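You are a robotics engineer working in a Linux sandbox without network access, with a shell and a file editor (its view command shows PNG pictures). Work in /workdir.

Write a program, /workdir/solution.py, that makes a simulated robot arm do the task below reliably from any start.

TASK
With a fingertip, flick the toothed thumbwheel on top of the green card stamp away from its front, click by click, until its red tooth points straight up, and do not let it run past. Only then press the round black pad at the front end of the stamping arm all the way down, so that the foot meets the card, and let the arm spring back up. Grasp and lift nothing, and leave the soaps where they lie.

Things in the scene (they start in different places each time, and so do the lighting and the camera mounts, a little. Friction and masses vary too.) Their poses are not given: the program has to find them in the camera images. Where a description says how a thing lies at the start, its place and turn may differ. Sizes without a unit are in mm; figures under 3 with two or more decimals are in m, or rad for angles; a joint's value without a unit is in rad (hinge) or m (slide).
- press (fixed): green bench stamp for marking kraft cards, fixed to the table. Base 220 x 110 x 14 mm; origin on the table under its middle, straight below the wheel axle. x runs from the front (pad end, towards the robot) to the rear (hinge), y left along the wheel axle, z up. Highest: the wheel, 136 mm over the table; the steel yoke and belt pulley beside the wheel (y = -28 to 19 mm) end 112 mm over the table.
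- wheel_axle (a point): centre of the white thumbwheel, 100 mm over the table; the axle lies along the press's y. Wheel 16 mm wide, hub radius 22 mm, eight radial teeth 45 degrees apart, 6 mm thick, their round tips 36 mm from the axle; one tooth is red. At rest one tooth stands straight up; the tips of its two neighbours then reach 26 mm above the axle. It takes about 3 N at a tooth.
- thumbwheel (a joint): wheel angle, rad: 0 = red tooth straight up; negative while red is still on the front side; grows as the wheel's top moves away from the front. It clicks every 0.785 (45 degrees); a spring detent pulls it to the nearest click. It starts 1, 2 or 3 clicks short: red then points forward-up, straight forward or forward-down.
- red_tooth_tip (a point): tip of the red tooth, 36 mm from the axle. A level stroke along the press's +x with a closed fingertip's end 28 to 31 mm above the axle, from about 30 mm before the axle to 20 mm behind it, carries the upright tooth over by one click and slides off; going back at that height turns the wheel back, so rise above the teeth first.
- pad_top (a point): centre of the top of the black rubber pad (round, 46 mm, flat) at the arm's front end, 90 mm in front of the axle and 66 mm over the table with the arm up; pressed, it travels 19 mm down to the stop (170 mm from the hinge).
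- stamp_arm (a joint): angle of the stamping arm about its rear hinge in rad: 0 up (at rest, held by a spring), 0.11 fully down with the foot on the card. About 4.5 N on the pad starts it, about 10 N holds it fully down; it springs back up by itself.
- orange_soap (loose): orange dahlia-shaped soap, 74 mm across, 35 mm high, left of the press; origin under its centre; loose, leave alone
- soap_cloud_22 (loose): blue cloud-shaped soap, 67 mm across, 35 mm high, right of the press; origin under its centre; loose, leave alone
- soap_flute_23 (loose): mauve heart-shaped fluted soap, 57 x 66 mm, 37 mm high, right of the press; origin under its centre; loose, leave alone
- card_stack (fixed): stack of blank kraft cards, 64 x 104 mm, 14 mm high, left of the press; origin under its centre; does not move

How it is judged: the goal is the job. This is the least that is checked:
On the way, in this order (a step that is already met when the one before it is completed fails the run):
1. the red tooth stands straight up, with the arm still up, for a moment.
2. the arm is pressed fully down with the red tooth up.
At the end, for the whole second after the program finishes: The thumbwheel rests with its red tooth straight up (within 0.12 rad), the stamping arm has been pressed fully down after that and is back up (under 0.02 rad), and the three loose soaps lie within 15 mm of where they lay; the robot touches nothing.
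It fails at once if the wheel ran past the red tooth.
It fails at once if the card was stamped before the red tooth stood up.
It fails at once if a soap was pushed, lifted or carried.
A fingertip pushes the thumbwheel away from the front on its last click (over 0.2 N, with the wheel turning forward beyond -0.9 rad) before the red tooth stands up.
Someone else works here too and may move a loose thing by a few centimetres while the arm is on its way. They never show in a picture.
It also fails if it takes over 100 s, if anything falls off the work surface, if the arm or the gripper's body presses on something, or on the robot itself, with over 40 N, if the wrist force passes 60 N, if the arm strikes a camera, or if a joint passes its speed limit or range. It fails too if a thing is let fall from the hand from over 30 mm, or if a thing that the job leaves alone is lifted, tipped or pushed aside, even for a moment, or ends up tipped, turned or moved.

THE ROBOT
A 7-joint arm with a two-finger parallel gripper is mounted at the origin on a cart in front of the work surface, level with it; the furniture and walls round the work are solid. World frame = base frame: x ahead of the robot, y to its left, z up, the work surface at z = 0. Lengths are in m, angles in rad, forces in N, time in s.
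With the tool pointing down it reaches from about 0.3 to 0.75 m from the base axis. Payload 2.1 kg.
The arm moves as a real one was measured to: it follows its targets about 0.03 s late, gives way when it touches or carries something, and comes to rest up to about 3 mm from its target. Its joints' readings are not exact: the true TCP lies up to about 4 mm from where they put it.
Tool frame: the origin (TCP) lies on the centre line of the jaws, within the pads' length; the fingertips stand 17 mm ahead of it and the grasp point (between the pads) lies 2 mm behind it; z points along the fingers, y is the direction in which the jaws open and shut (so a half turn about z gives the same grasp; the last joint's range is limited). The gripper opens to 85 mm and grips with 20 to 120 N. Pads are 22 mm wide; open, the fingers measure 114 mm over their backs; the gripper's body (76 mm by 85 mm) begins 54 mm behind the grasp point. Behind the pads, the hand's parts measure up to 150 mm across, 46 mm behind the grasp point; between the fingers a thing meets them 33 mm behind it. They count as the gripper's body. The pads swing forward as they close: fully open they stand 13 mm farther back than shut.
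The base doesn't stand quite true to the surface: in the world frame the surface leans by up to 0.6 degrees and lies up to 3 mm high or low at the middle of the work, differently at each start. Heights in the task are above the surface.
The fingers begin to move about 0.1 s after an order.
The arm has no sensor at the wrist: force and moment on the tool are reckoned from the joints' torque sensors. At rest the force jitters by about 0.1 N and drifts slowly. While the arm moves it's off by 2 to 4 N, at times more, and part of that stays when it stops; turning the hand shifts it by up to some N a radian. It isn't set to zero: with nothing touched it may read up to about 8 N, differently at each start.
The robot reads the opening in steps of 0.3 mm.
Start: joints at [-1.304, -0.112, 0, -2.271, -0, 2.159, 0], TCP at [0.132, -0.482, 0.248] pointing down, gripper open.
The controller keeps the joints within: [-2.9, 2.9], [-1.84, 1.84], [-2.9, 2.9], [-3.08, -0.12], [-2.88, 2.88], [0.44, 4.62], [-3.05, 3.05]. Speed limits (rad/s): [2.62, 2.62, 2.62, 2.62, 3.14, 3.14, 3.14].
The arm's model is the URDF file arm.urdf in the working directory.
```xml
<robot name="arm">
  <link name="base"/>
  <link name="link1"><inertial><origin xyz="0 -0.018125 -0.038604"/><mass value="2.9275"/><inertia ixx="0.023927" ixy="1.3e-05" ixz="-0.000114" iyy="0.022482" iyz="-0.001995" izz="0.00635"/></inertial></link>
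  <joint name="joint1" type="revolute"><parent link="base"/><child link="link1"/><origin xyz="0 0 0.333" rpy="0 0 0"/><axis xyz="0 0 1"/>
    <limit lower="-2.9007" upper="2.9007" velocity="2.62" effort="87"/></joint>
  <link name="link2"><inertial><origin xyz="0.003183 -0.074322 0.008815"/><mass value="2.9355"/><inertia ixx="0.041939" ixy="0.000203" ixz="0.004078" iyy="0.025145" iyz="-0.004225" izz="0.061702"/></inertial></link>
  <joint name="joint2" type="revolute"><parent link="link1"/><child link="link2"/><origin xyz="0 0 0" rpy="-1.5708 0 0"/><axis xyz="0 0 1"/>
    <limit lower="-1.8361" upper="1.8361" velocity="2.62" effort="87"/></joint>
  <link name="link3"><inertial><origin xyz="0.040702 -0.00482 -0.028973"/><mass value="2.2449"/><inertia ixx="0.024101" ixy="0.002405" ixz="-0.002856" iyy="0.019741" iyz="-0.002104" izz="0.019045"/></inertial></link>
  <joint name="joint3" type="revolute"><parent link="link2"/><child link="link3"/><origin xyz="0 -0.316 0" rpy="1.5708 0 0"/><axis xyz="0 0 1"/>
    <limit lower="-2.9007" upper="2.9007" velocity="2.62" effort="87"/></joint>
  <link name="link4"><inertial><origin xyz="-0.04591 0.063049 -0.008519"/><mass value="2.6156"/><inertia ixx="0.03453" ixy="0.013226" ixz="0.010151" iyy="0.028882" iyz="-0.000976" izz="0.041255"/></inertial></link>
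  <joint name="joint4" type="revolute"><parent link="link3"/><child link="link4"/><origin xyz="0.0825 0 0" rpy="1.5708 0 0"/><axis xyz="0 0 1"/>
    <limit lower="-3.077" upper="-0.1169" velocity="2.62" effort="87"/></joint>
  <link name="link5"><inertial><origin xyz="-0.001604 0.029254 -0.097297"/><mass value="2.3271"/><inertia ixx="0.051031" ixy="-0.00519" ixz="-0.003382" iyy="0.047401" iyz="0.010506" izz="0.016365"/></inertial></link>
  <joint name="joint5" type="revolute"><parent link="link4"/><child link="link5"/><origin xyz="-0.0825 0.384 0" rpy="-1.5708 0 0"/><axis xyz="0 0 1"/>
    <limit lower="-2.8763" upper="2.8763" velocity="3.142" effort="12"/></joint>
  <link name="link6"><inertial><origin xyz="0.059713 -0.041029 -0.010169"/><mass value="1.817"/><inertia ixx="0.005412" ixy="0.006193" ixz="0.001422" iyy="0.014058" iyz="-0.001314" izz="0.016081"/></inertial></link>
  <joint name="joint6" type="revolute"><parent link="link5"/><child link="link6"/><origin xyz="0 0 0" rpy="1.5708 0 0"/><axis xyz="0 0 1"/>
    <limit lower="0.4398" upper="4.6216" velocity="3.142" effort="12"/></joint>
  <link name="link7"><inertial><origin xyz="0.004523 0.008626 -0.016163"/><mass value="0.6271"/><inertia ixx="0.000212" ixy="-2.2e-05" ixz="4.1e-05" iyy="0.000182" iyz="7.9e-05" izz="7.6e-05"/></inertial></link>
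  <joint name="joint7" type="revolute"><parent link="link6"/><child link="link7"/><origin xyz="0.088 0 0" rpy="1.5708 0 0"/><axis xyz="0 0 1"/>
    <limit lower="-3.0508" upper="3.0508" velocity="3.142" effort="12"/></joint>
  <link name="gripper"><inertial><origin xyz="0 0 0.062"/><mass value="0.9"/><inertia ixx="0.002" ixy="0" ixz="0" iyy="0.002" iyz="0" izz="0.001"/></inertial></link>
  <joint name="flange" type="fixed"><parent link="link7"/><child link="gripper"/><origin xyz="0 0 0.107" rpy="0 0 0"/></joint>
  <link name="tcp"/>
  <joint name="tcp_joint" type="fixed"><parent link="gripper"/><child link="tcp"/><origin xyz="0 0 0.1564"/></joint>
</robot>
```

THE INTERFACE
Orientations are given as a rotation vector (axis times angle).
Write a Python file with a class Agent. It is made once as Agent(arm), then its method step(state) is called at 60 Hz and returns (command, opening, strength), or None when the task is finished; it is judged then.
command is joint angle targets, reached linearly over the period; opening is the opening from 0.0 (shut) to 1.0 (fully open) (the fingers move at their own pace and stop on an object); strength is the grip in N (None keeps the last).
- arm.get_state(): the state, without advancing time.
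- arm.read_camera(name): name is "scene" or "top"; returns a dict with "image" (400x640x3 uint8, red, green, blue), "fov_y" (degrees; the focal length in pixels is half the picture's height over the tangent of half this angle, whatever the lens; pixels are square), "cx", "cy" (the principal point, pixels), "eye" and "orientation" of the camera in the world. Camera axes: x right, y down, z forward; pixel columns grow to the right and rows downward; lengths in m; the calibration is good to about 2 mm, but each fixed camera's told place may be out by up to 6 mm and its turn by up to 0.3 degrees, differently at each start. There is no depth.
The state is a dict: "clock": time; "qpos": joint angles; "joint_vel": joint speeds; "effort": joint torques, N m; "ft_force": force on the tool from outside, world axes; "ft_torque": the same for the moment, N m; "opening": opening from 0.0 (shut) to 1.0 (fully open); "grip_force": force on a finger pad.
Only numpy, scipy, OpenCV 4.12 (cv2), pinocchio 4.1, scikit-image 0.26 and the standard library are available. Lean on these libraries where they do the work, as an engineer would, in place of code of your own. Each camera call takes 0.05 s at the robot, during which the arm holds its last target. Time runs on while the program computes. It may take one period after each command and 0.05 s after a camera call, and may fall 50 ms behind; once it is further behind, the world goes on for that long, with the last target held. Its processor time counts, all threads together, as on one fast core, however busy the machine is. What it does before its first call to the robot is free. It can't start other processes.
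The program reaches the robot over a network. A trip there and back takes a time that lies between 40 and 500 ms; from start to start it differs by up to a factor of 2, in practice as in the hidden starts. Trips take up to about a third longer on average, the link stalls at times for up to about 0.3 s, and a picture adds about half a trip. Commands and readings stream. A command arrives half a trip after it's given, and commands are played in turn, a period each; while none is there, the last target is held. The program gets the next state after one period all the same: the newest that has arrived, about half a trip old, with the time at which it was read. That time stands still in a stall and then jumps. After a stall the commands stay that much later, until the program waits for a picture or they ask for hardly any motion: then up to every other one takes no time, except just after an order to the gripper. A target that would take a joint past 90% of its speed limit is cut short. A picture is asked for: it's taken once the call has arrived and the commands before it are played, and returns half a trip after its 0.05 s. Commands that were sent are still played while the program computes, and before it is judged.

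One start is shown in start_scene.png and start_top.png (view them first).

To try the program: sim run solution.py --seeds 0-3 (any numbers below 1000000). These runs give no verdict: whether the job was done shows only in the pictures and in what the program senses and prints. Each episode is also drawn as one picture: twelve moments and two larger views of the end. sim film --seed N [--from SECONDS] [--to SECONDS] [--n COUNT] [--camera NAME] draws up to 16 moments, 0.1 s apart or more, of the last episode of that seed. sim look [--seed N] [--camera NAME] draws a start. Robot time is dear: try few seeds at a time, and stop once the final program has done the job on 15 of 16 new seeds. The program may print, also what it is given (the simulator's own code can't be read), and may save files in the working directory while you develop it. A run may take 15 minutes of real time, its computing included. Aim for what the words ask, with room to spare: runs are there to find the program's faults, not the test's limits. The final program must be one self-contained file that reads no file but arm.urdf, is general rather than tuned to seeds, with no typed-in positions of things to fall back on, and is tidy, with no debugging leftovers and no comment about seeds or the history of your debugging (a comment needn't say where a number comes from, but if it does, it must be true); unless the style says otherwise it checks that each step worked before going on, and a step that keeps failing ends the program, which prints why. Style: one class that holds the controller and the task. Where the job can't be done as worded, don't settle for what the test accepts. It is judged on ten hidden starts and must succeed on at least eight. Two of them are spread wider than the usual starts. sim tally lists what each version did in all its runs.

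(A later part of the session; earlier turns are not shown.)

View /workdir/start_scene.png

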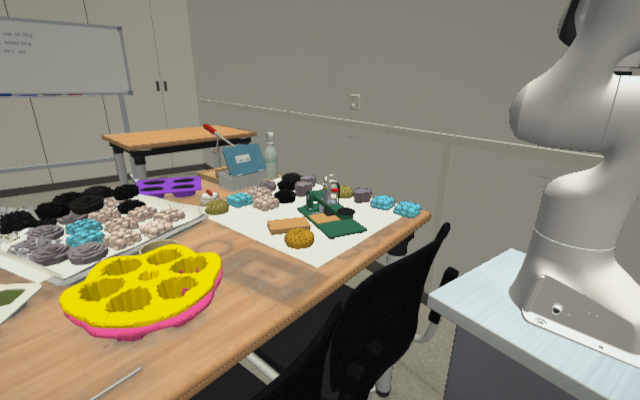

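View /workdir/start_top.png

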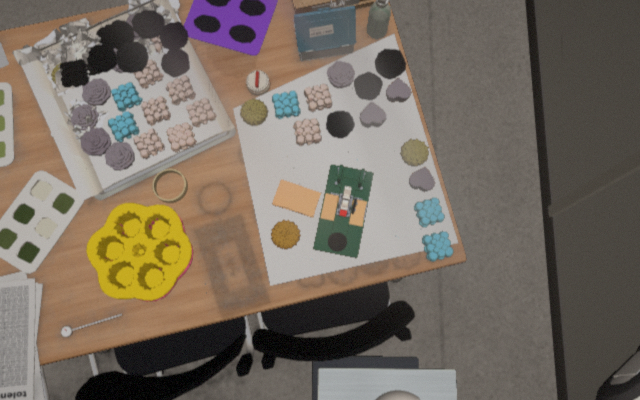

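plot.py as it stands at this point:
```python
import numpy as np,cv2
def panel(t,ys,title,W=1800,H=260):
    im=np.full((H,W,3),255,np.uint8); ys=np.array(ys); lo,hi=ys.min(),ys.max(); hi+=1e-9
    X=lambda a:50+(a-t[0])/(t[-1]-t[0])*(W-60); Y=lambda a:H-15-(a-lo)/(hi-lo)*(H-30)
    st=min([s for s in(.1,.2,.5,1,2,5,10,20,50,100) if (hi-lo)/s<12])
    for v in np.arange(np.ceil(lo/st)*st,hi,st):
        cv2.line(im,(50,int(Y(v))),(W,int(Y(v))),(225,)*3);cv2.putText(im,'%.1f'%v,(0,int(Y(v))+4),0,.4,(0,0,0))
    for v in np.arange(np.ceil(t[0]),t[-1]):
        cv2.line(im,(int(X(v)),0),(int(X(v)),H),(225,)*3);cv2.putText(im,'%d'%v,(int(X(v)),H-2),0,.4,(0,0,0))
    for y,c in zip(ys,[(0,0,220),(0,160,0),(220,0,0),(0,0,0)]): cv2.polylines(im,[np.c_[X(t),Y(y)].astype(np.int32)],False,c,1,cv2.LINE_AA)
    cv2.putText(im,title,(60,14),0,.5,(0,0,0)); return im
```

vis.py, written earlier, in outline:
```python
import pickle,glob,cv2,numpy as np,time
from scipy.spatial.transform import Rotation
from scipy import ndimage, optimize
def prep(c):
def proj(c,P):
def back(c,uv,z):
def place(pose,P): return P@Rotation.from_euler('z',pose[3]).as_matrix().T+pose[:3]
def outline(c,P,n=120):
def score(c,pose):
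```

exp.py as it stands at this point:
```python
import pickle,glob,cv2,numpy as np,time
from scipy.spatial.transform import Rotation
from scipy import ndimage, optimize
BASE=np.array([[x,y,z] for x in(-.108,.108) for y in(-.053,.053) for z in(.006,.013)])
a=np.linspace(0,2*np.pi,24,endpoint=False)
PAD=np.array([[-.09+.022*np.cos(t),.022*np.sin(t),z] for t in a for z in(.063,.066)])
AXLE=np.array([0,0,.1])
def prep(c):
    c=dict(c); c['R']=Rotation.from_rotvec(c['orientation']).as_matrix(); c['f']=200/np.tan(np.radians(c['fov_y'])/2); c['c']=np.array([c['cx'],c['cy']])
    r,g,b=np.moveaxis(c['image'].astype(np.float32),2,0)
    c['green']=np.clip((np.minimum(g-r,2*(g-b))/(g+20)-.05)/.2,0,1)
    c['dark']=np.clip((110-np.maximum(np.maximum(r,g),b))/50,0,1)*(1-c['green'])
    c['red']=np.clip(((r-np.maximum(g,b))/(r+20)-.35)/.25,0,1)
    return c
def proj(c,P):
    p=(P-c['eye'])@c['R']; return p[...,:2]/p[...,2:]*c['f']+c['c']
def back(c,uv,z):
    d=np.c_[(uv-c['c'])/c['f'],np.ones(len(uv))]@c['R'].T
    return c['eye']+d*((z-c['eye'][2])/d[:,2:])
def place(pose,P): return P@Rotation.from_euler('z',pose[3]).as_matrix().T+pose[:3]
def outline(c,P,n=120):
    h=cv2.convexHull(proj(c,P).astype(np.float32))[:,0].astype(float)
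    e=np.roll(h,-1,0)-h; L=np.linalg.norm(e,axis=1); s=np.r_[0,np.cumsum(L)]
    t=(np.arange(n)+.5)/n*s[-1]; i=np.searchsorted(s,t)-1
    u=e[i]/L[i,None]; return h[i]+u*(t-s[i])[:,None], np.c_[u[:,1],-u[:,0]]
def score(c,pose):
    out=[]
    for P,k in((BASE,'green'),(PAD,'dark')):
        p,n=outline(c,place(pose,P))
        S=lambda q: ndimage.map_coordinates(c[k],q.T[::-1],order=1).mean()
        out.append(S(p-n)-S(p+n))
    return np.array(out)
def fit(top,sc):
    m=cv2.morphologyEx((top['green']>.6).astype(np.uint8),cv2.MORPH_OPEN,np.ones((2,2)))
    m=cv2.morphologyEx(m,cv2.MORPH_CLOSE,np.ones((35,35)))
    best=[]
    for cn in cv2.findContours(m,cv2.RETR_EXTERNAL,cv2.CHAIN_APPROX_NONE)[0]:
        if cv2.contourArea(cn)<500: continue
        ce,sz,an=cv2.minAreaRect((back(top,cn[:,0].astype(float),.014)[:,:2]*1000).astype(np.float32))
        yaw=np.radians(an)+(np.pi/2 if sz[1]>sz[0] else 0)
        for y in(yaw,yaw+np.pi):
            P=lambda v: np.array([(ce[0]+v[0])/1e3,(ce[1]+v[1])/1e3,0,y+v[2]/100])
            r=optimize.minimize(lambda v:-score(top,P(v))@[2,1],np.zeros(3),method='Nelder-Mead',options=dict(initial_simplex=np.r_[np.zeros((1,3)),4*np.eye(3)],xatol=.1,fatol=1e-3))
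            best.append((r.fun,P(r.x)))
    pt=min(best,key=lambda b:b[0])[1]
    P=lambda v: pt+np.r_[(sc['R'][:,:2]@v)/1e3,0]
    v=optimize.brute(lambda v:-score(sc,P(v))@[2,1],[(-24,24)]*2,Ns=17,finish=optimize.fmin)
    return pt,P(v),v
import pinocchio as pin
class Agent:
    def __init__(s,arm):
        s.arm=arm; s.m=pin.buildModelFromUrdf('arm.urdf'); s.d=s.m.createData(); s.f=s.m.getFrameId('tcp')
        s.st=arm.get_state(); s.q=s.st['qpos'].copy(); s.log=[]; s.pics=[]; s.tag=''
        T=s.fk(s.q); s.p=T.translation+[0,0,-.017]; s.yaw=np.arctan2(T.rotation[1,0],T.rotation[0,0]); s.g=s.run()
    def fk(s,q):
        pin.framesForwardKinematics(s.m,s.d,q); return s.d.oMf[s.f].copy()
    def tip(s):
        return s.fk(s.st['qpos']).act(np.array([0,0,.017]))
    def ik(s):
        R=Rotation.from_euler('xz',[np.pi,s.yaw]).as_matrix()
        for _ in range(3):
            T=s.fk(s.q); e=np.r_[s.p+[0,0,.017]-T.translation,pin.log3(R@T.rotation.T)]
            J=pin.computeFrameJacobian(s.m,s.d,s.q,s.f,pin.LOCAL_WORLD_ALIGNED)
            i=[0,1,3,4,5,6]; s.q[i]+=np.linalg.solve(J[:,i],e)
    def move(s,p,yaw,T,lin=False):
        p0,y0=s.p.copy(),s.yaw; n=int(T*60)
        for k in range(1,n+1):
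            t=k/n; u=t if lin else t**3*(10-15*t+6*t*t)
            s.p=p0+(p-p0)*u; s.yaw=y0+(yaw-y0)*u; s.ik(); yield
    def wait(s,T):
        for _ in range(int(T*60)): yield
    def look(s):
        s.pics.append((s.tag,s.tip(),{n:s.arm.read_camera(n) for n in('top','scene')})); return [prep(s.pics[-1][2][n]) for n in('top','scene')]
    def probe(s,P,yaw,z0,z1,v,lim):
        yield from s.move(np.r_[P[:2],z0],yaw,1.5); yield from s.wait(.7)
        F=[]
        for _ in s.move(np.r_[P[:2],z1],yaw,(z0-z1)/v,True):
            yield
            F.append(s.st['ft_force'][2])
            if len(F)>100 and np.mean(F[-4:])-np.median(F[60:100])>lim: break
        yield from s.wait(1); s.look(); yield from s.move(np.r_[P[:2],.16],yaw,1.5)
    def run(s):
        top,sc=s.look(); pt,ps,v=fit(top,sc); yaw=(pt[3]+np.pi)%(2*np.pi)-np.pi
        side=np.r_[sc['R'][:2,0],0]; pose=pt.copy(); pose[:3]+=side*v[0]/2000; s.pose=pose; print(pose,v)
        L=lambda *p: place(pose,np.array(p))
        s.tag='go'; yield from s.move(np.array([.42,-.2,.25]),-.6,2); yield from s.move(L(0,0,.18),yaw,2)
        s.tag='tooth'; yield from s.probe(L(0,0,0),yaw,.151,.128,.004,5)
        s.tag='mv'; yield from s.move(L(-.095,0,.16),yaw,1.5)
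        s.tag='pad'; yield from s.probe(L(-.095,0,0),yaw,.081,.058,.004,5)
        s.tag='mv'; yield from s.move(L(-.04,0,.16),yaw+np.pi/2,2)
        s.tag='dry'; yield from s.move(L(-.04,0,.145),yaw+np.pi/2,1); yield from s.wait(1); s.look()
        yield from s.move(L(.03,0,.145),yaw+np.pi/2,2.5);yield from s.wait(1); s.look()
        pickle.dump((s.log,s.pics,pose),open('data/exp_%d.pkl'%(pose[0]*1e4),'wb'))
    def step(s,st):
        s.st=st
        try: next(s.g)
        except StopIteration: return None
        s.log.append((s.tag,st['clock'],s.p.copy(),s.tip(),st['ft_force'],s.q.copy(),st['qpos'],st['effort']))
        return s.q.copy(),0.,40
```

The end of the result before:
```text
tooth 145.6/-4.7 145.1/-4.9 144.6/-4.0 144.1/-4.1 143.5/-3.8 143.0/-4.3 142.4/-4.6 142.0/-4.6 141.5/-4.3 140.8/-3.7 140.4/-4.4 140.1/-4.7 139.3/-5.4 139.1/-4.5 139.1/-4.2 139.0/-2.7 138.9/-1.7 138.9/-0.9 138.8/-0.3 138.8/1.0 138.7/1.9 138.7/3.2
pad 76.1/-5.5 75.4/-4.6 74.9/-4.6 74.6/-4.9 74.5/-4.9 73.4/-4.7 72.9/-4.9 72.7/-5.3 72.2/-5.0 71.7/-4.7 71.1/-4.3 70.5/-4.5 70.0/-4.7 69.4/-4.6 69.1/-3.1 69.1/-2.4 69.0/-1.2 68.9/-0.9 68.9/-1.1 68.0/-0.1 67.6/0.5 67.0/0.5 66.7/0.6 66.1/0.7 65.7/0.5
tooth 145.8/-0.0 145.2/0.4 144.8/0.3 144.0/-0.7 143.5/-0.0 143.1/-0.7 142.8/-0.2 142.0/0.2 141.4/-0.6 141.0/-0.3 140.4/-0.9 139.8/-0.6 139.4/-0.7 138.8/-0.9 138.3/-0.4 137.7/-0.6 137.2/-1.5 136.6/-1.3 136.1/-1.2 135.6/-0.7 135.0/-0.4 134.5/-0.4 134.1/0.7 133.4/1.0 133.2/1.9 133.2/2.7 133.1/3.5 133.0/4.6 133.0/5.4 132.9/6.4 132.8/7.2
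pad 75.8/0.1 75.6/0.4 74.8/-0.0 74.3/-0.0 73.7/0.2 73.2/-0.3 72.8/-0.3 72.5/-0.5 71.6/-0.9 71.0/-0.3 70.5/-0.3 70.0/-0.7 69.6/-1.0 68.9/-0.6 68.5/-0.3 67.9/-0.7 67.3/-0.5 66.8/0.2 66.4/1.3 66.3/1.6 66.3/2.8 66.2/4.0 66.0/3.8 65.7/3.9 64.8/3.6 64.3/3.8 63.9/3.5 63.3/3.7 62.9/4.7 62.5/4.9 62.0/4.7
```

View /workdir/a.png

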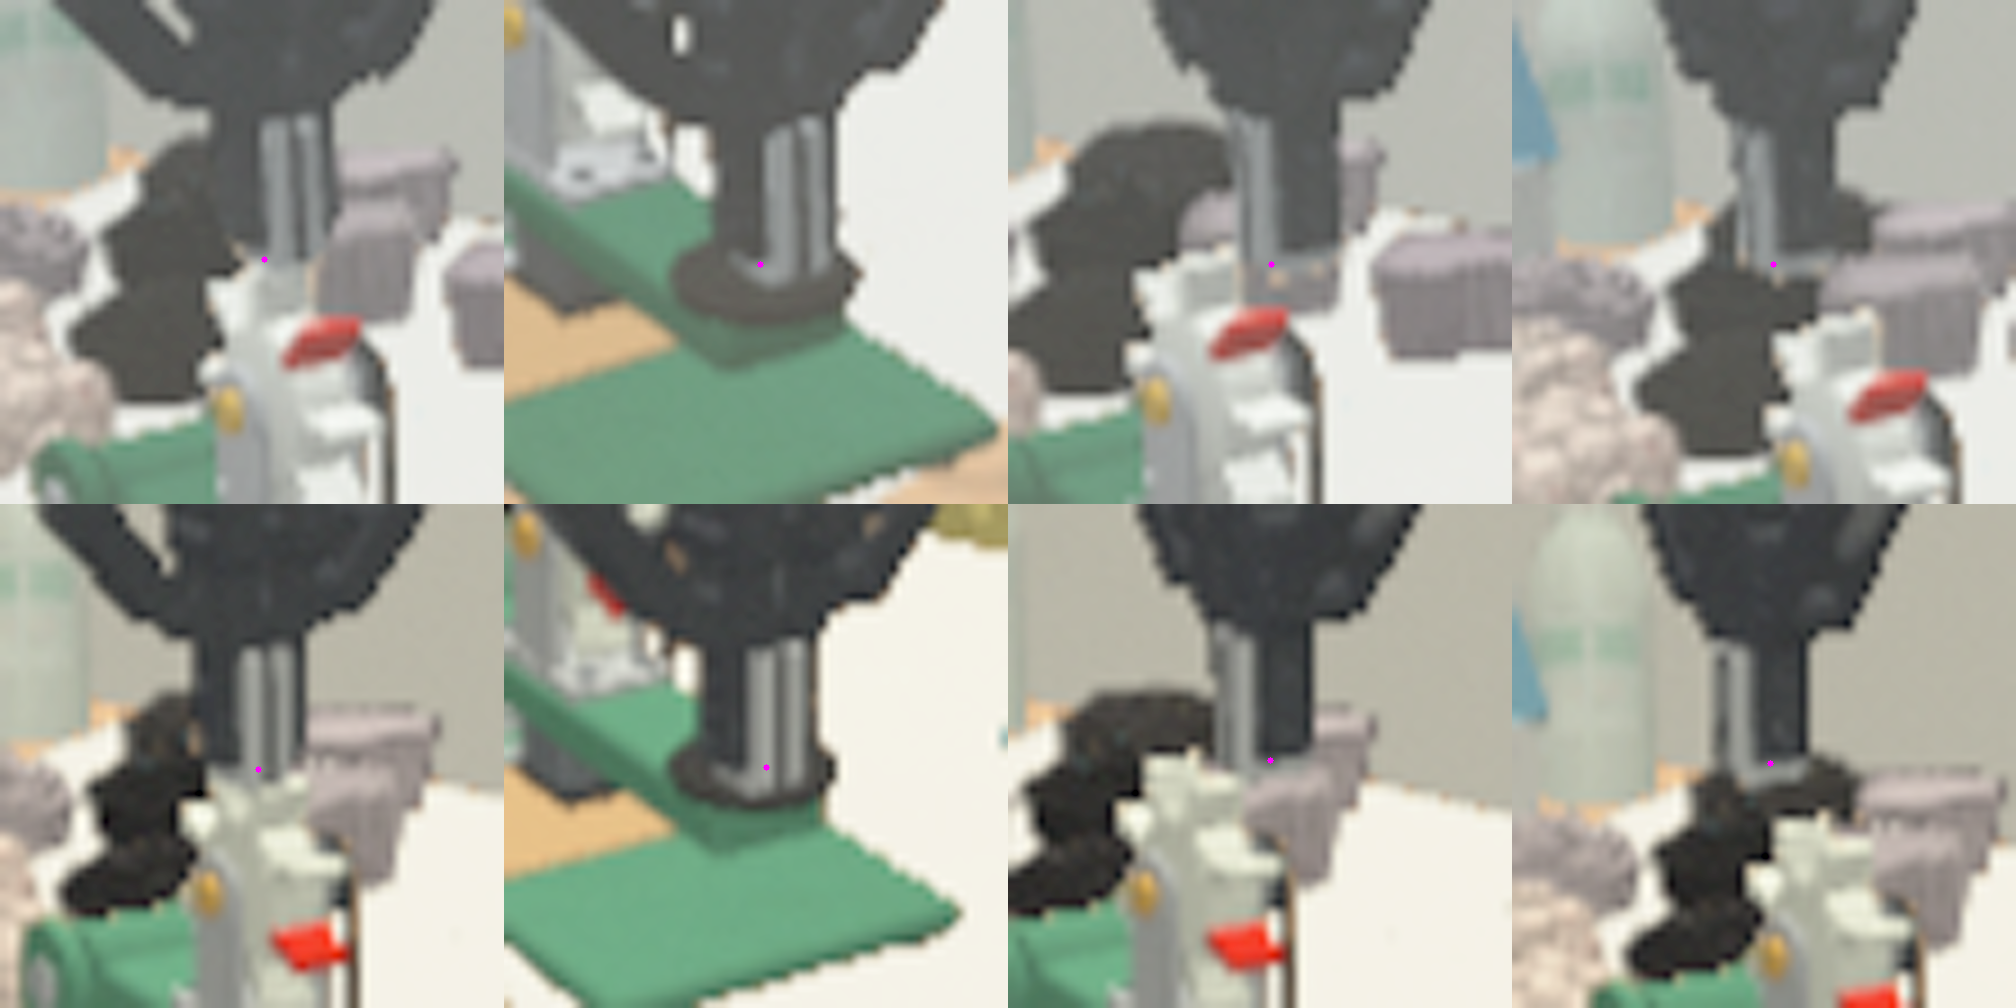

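```bash
cd /workdir; python3 - <<'E'
s=open('exp.py').read()
a=s.index("        s.tag='tooth'"); b=s.index("        pickle.dump((s.log")
s=s[:a]+'''        for x,y,w in [(x,0,0) for x in(0,4,8,12,16,-4,-8)]+[(6,8,0),(6,-8,0)]+[(x,0,1) for x in(-4,0,4,8,12,16)]:
            s.tag=str((x,y,w)); Y=yaw+w*np.pi/2
            yield from s.move(L(x/1e3,y/1e3,.142),Y,1.5 if abs(Y-s.yaw)>.1 else .5); yield from s.wait(.7); F=[];Z=[]
            F0=s.st['ft_force'].copy()
            for _ in s.move(L(x/1e3,y/1e3,.126),Y,16/6,True):
                yield
                F.append(s.st['ft_force'][2])
                if len(F)>60 and np.mean(F[-4:])-np.median(F[:60])>3: break
            yield from s.wait(.7); print(s.tag,s.tip()*1e3,s.p[2],s.st['ft_force']-F0)
            yield from s.move(L(x/1e3,y/1e3,.142),Y,.5)
'''+s[b:].replace('exp_','scan_')
open('exp2.py','w').write(s)
E
sim run exp2.py --seeds 1
```

```text
seed 1: ran (77.67 s, 0.2 s of it while the program computed)
  peaks (forces smoothed over 0.04 s; joint_speed as a share of its limit): {'wrist_N': 9.06, 'joint_speed': 0.61}
  printed:
    [0.51796098 0.21593775 0.         6.22588155] [ 2.92662964e+00 -2.62344360e-04]
    (0, 0, 0) [517.02815044 215.61363743 132.73272785] 0.1287 [-3.71129221 -1.42777899  8.69618164]
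    (4, 0, 0) [520.98534    215.79538662 132.73971454] 0.1292 [-1.63042651  0.15921423  7.74153838]
    (8, 0, 0) [525.54096566 215.76951014 129.44719339] 0.126 [ 0.35695238 -1.71397193  7.75279199]
    (12, 0, 0) [529.91352354 215.07515009 129.17748651] 0.1272 [1.4952806  1.04487077 2.32756861]
    (16, 0, 0) [533.91656376 214.90061353 128.11232066] 0.126 [ 0.82610054 -0.37000988  3.2168528 ]
    (-4, 0, 0) [514.09560131 215.73645374 134.76323502] 0.1303 [-2.36223064 -2.81130426  9.2062587 ]
    (-8, 0, 0) [509.52291248 215.54791964 126.15714667] 0.126 [ 0.45876078 -1.32165392  0.17095889]
    (6, 8, 0) [524.18784445 222.71910805 128.70092894] 0.126 [-0.36790723 -0.44794146  4.07040881]
    (6, -8, 0) [523.14247313 207.22820794 135.19903611] 0.1308 [-0.86146285 -1.68149188  8.61631211]
    (-4, 0, 1) [513.53190403 215.21869845 128.46591024] 0.126 [-2.20062163 -0.87211983  5.07761483]
    (0, 0, 1) [517.57866446 215.28925631 133.91072841] 0.1298 [-1.3425527   0.03411369  9.10882065]
    (4, 0, 1) [521.46701887 215.05802198 135.21487439] 0.1318 [-0.22999077 -0.98976919  7.92103624]
    (8, 0, 1) [525.60983012 214.77995153 135.12050178] 0.1305 [-2.66232982 -1.92795582  9.20319717]
    (12, 0, 1) [529.49787547 214.5310064  135.14614268] 0.131 [-1.17368327 -2.39079562  7.70674048]
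    (16, 0, 1) [533.61921922 214.33982447 134.68505338] 0.1298 [-1.35737856 -1.00977411  8.67980337]
seed 1 drawn, picture: /workdir/pics/film_7_1.png
1 run
```

```bash
cd /workdir; cat > p3.py <<'E'
import pickle,glob;from plot import *
log,pics,pose=pickle.load(open(glob.glob('data/scan*')[0],'rb')); log=[l for l in log if l[0]!='go']
out=[]
for part in (log[:len(log)//2],log[len(log)//2:]):
    t,c,m,F=[np.array([l[i] for l in part]) for i in(1,2,3,4)]
    out+=[panel(t,np.clip([c[:,2]*1e3,m[:,2]*1e3],0,143),'z',H=350),panel(t,F.T,'F',H=400)]
cv2.imwrite('a.png',np.vstack(out))
E
python3 p3.py; sim film --seed 1 --from 9 --to 45 --n 4
```

View /workdir/a.png

View /workdir/pics/film_7_1.png

```text
picture: /workdir/pics/part_0_1.png
```

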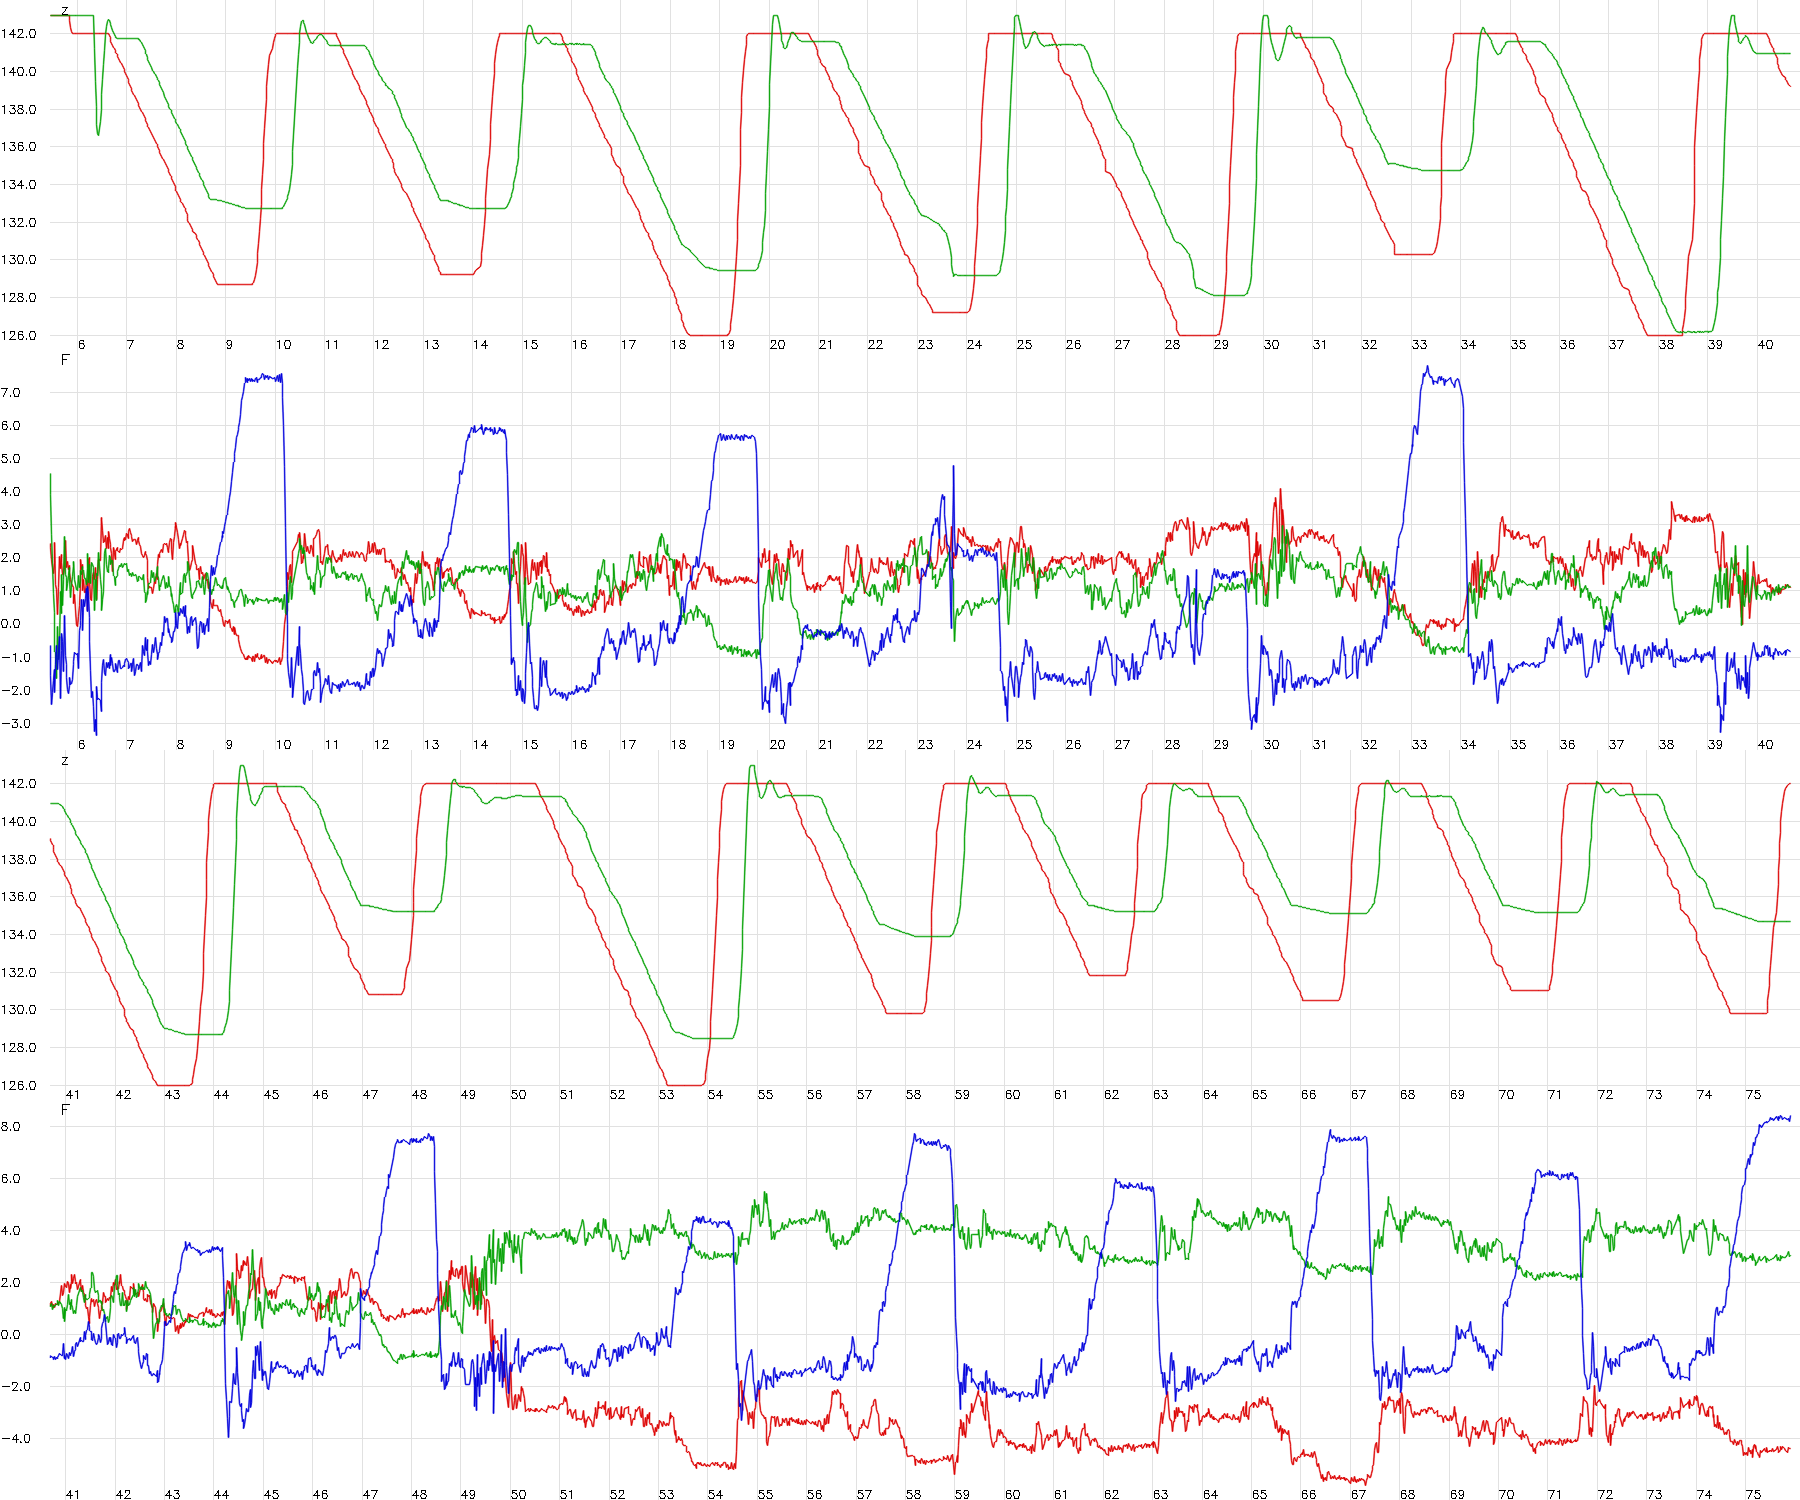

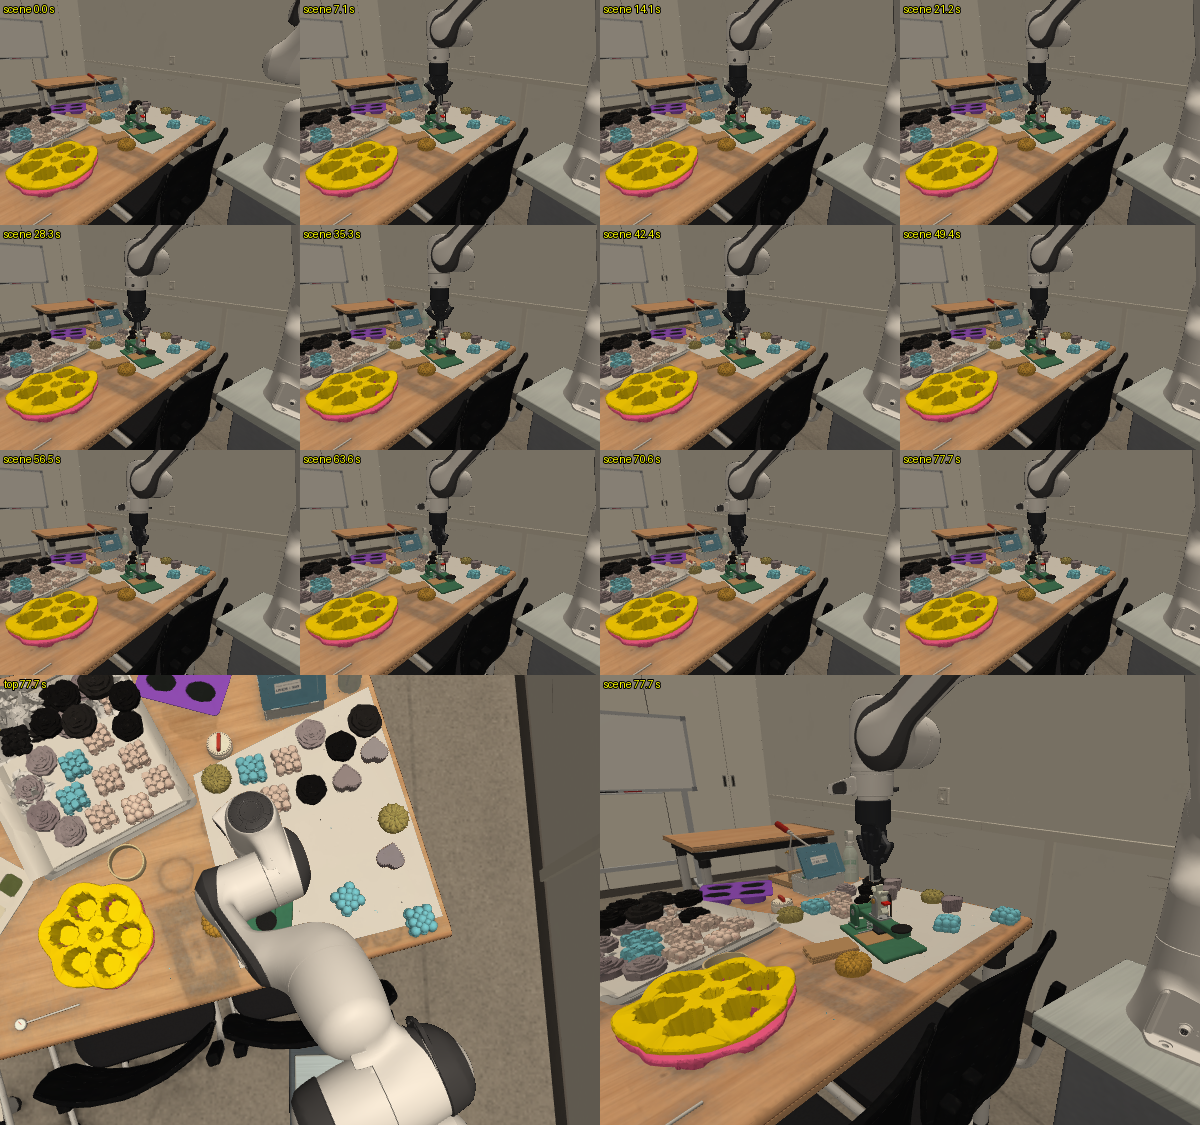

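```bash
cd /workdir; cat > p4.py <<'E'
import pickle,glob;from vis import *
rows=[]
for fn in sorted(glob.glob('data/exp*')):
    log,pics,pose=pickle.load(open(fn,'rb'))
    r=[];r2=[]
    for tag,tip,cs in pics[1:]:
      for n,rr in(('top',r),('scene',r2)):
        c=prep(cs[n]); C=tip+[0,0,.3624]; q=proj(c,C); u,w=q.astype(int);h=50;k=5
        src=cv2.copyMakeBorder(c['image'],200,200,200,200,0)
        im=cv2.resize(src[w-h+200:w+h+200,u-h+200:u+h+200],None,fx=k,fy=k,interpolation=cv2.INTER_CUBIC)
        for P in [C]+[C+.035*np.array([np.cos(t),np.sin(t),0]) for t in a]:
            cv2.circle(im,tuple(((proj(c,P)-[u-h,w-h]+.5)*k).astype(int)),2,(255,0,255),-1)
        rr.append(im)
    rows+=[np.hstack(r),np.hstack(r2)]
cv2.imwrite('a.png',np.vstack(rows)[...,::-1])
E
python3 p4.py
```

View /workdir/a.png

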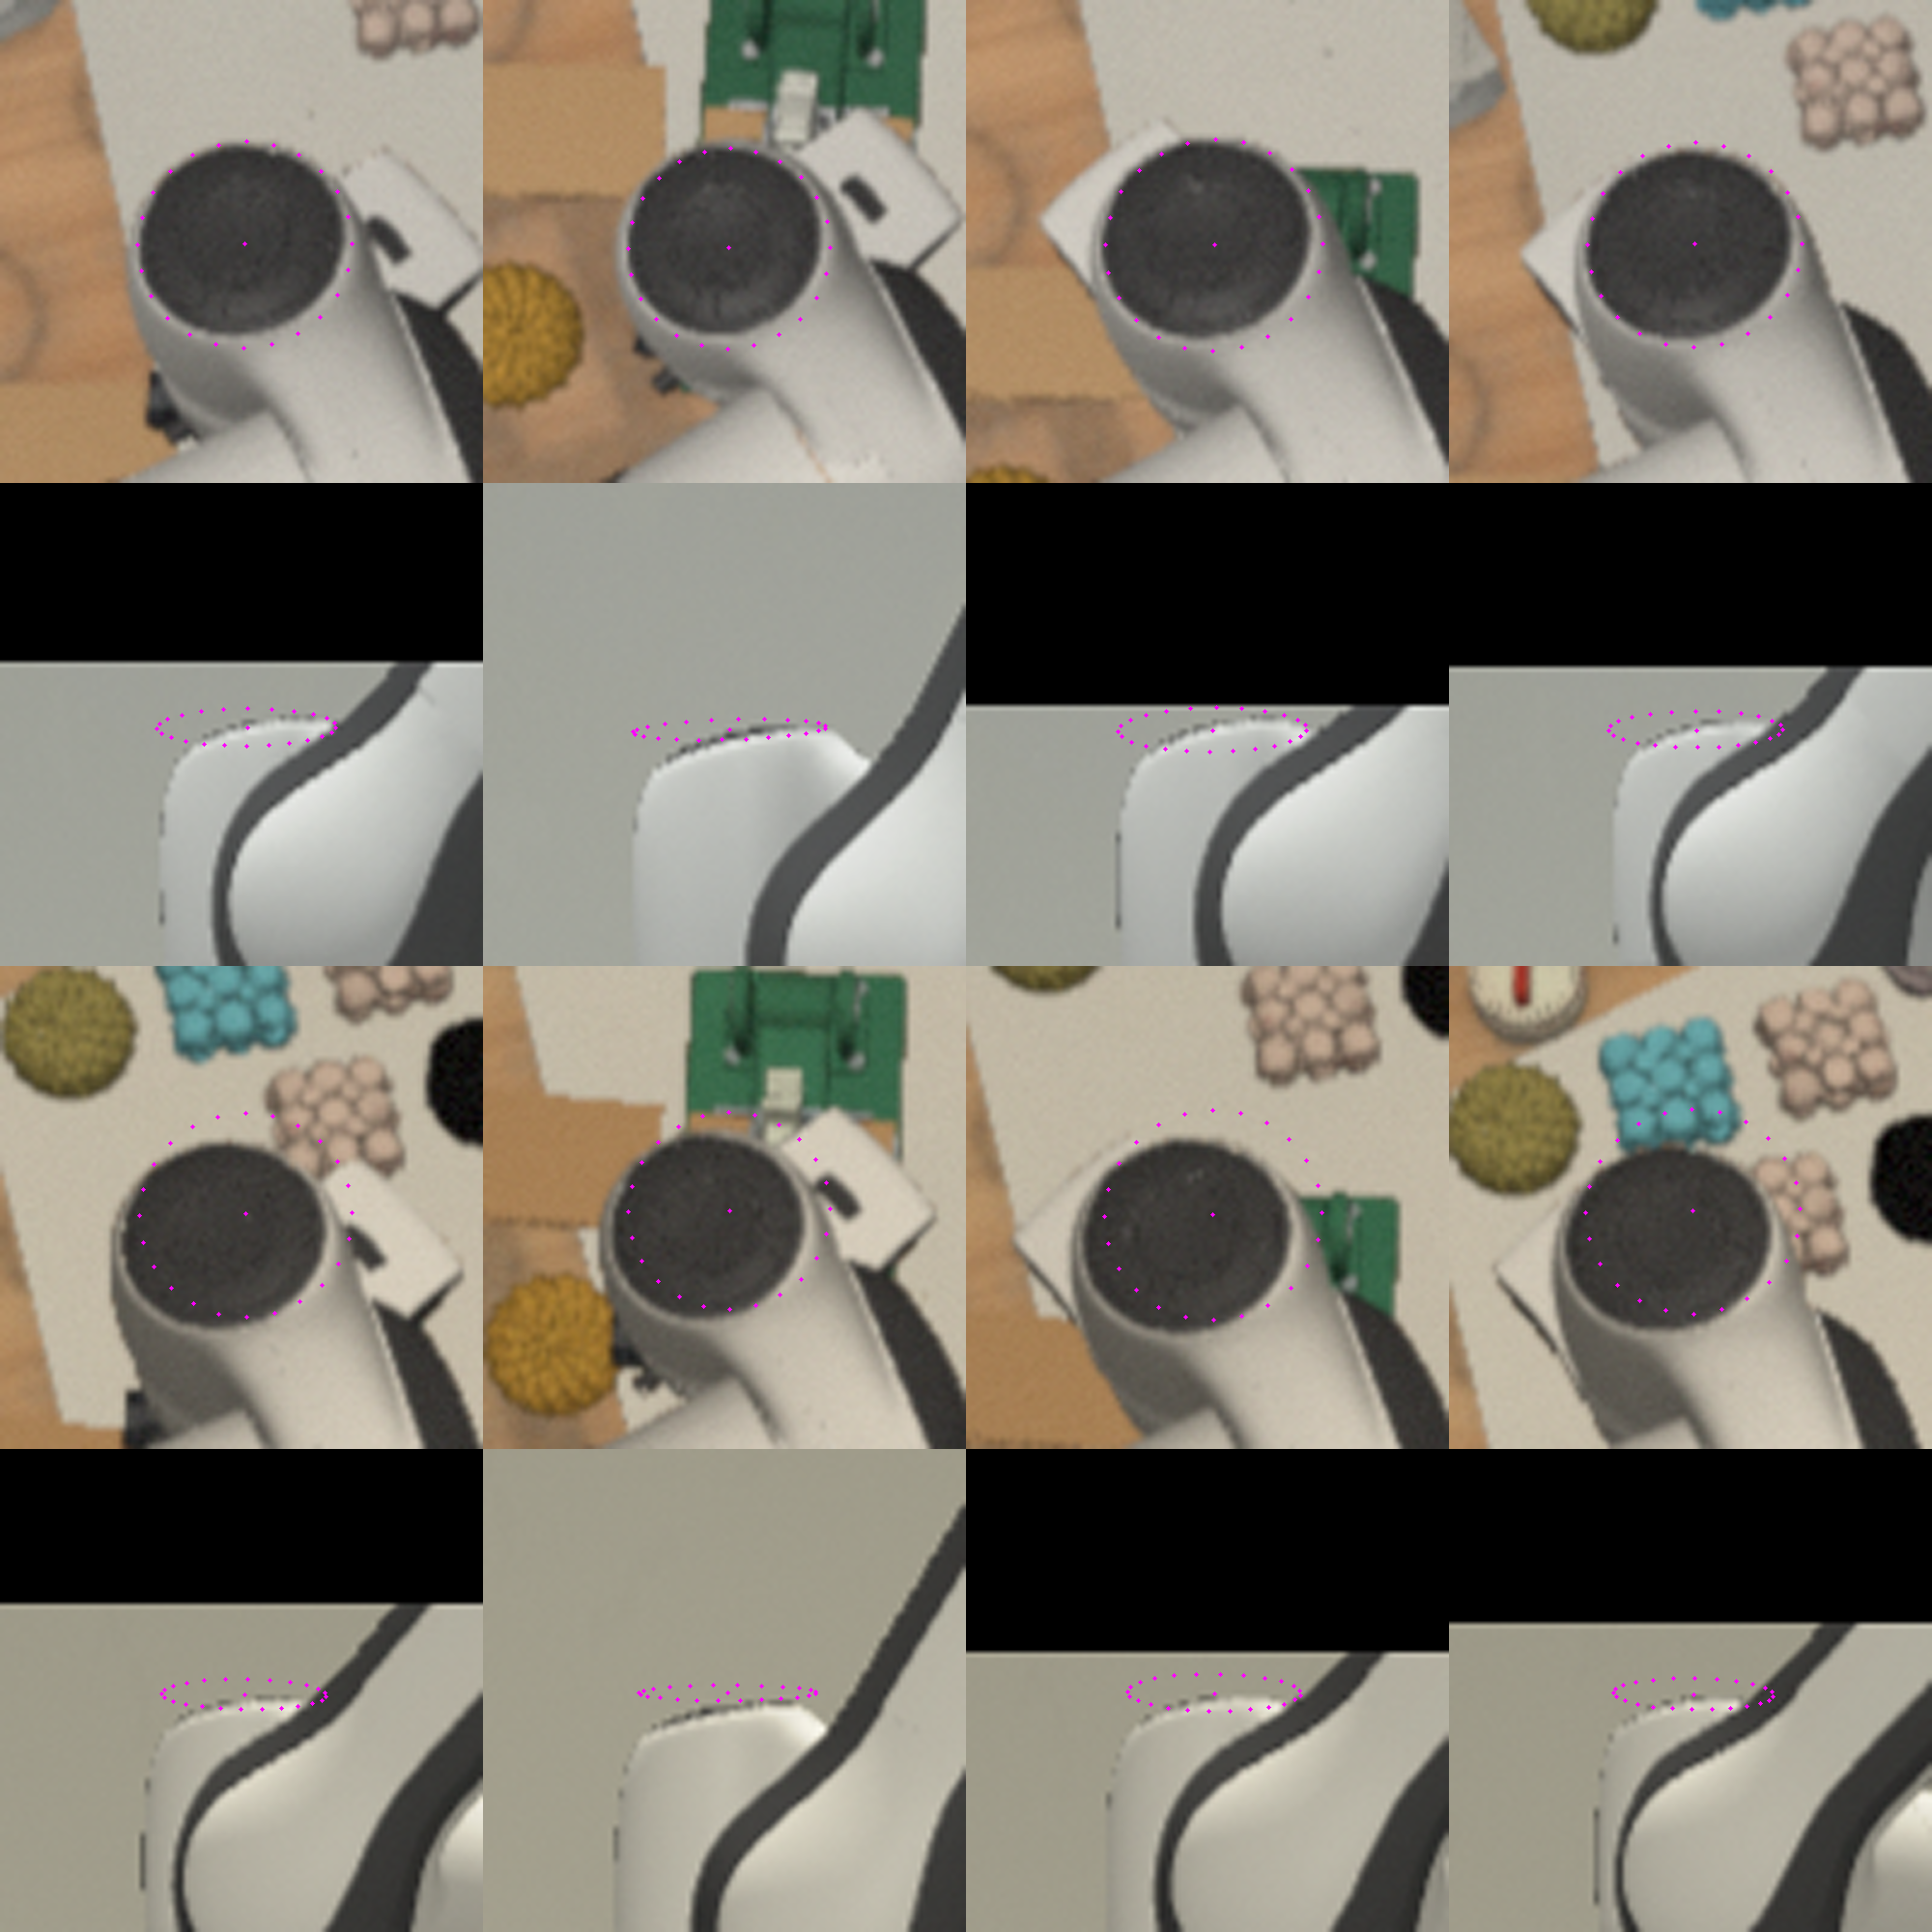

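```bash
cd /workdir; cat > p5.py <<'E'
import pickle,glob;from vis import *
for fn in sorted(glob.glob('data/exp*')):
    log,pics,pose=pickle.load(open(fn,'rb'))
    for tag,tip,cs in pics[1:]:
        c=prep(cs['top']); g=c['image'].max(2).astype(np.float32); W=np.percentile(g,95); dark=np.clip((.62*W-g)/(.25*W),0,1)
        az=np.arctan2(tip[1],tip[0])
        def sc(v):
            P=Rotation.from_euler('yz',[v[3]/50,az]).apply(np.c_[np.cos(a),np.sin(a),0*a]*v[2]/1e3)+tip+[v[0]/1e3,v[1]/1e3,.353]
            p,n=outline(c,P); S=lambda q: ndimage.map_coordinates(dark,q.T[::-1],order=1).mean()
            return S(p+n)-S(p-n)
        b=optimize.brute(lambda u:sc([*u,34,11]),[(-16,16)]*2,Ns=17,finish=None)
        x0=np.r_[b,34,11]; r=optimize.minimize(sc,x0,method='Nelder-Mead',options=dict(initial_simplex=x0+np.r_[np.zeros((1,4)),np.eye(4)]))
        print(W,r.x.round(1),r.fun)
E
python3 p5.py
```

```text
188.0 [ 4.4  2.2 33.8  8.6] -0.9211686849594116
191.0 [ 4.7  2.9 33.6  6.1] -0.9249341487884521
191.0 [ 4.4  3.9 33.8  7.9] -0.9266831278800964
189.0 [ 3.2  3.1 33.9  9.4] -0.9202243089675903
197.0 [-4.   8.8 33.6  8.4] -0.9480553865432739
195.0 [-3.4  9.  33.7  7.1] -0.9304930567741394
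194.0 [-4.2  9.8 33.7  8. ] -0.9467447996139526
199.0 [-5.7  9.4 33.7  8.6] -0.884377121925354
```

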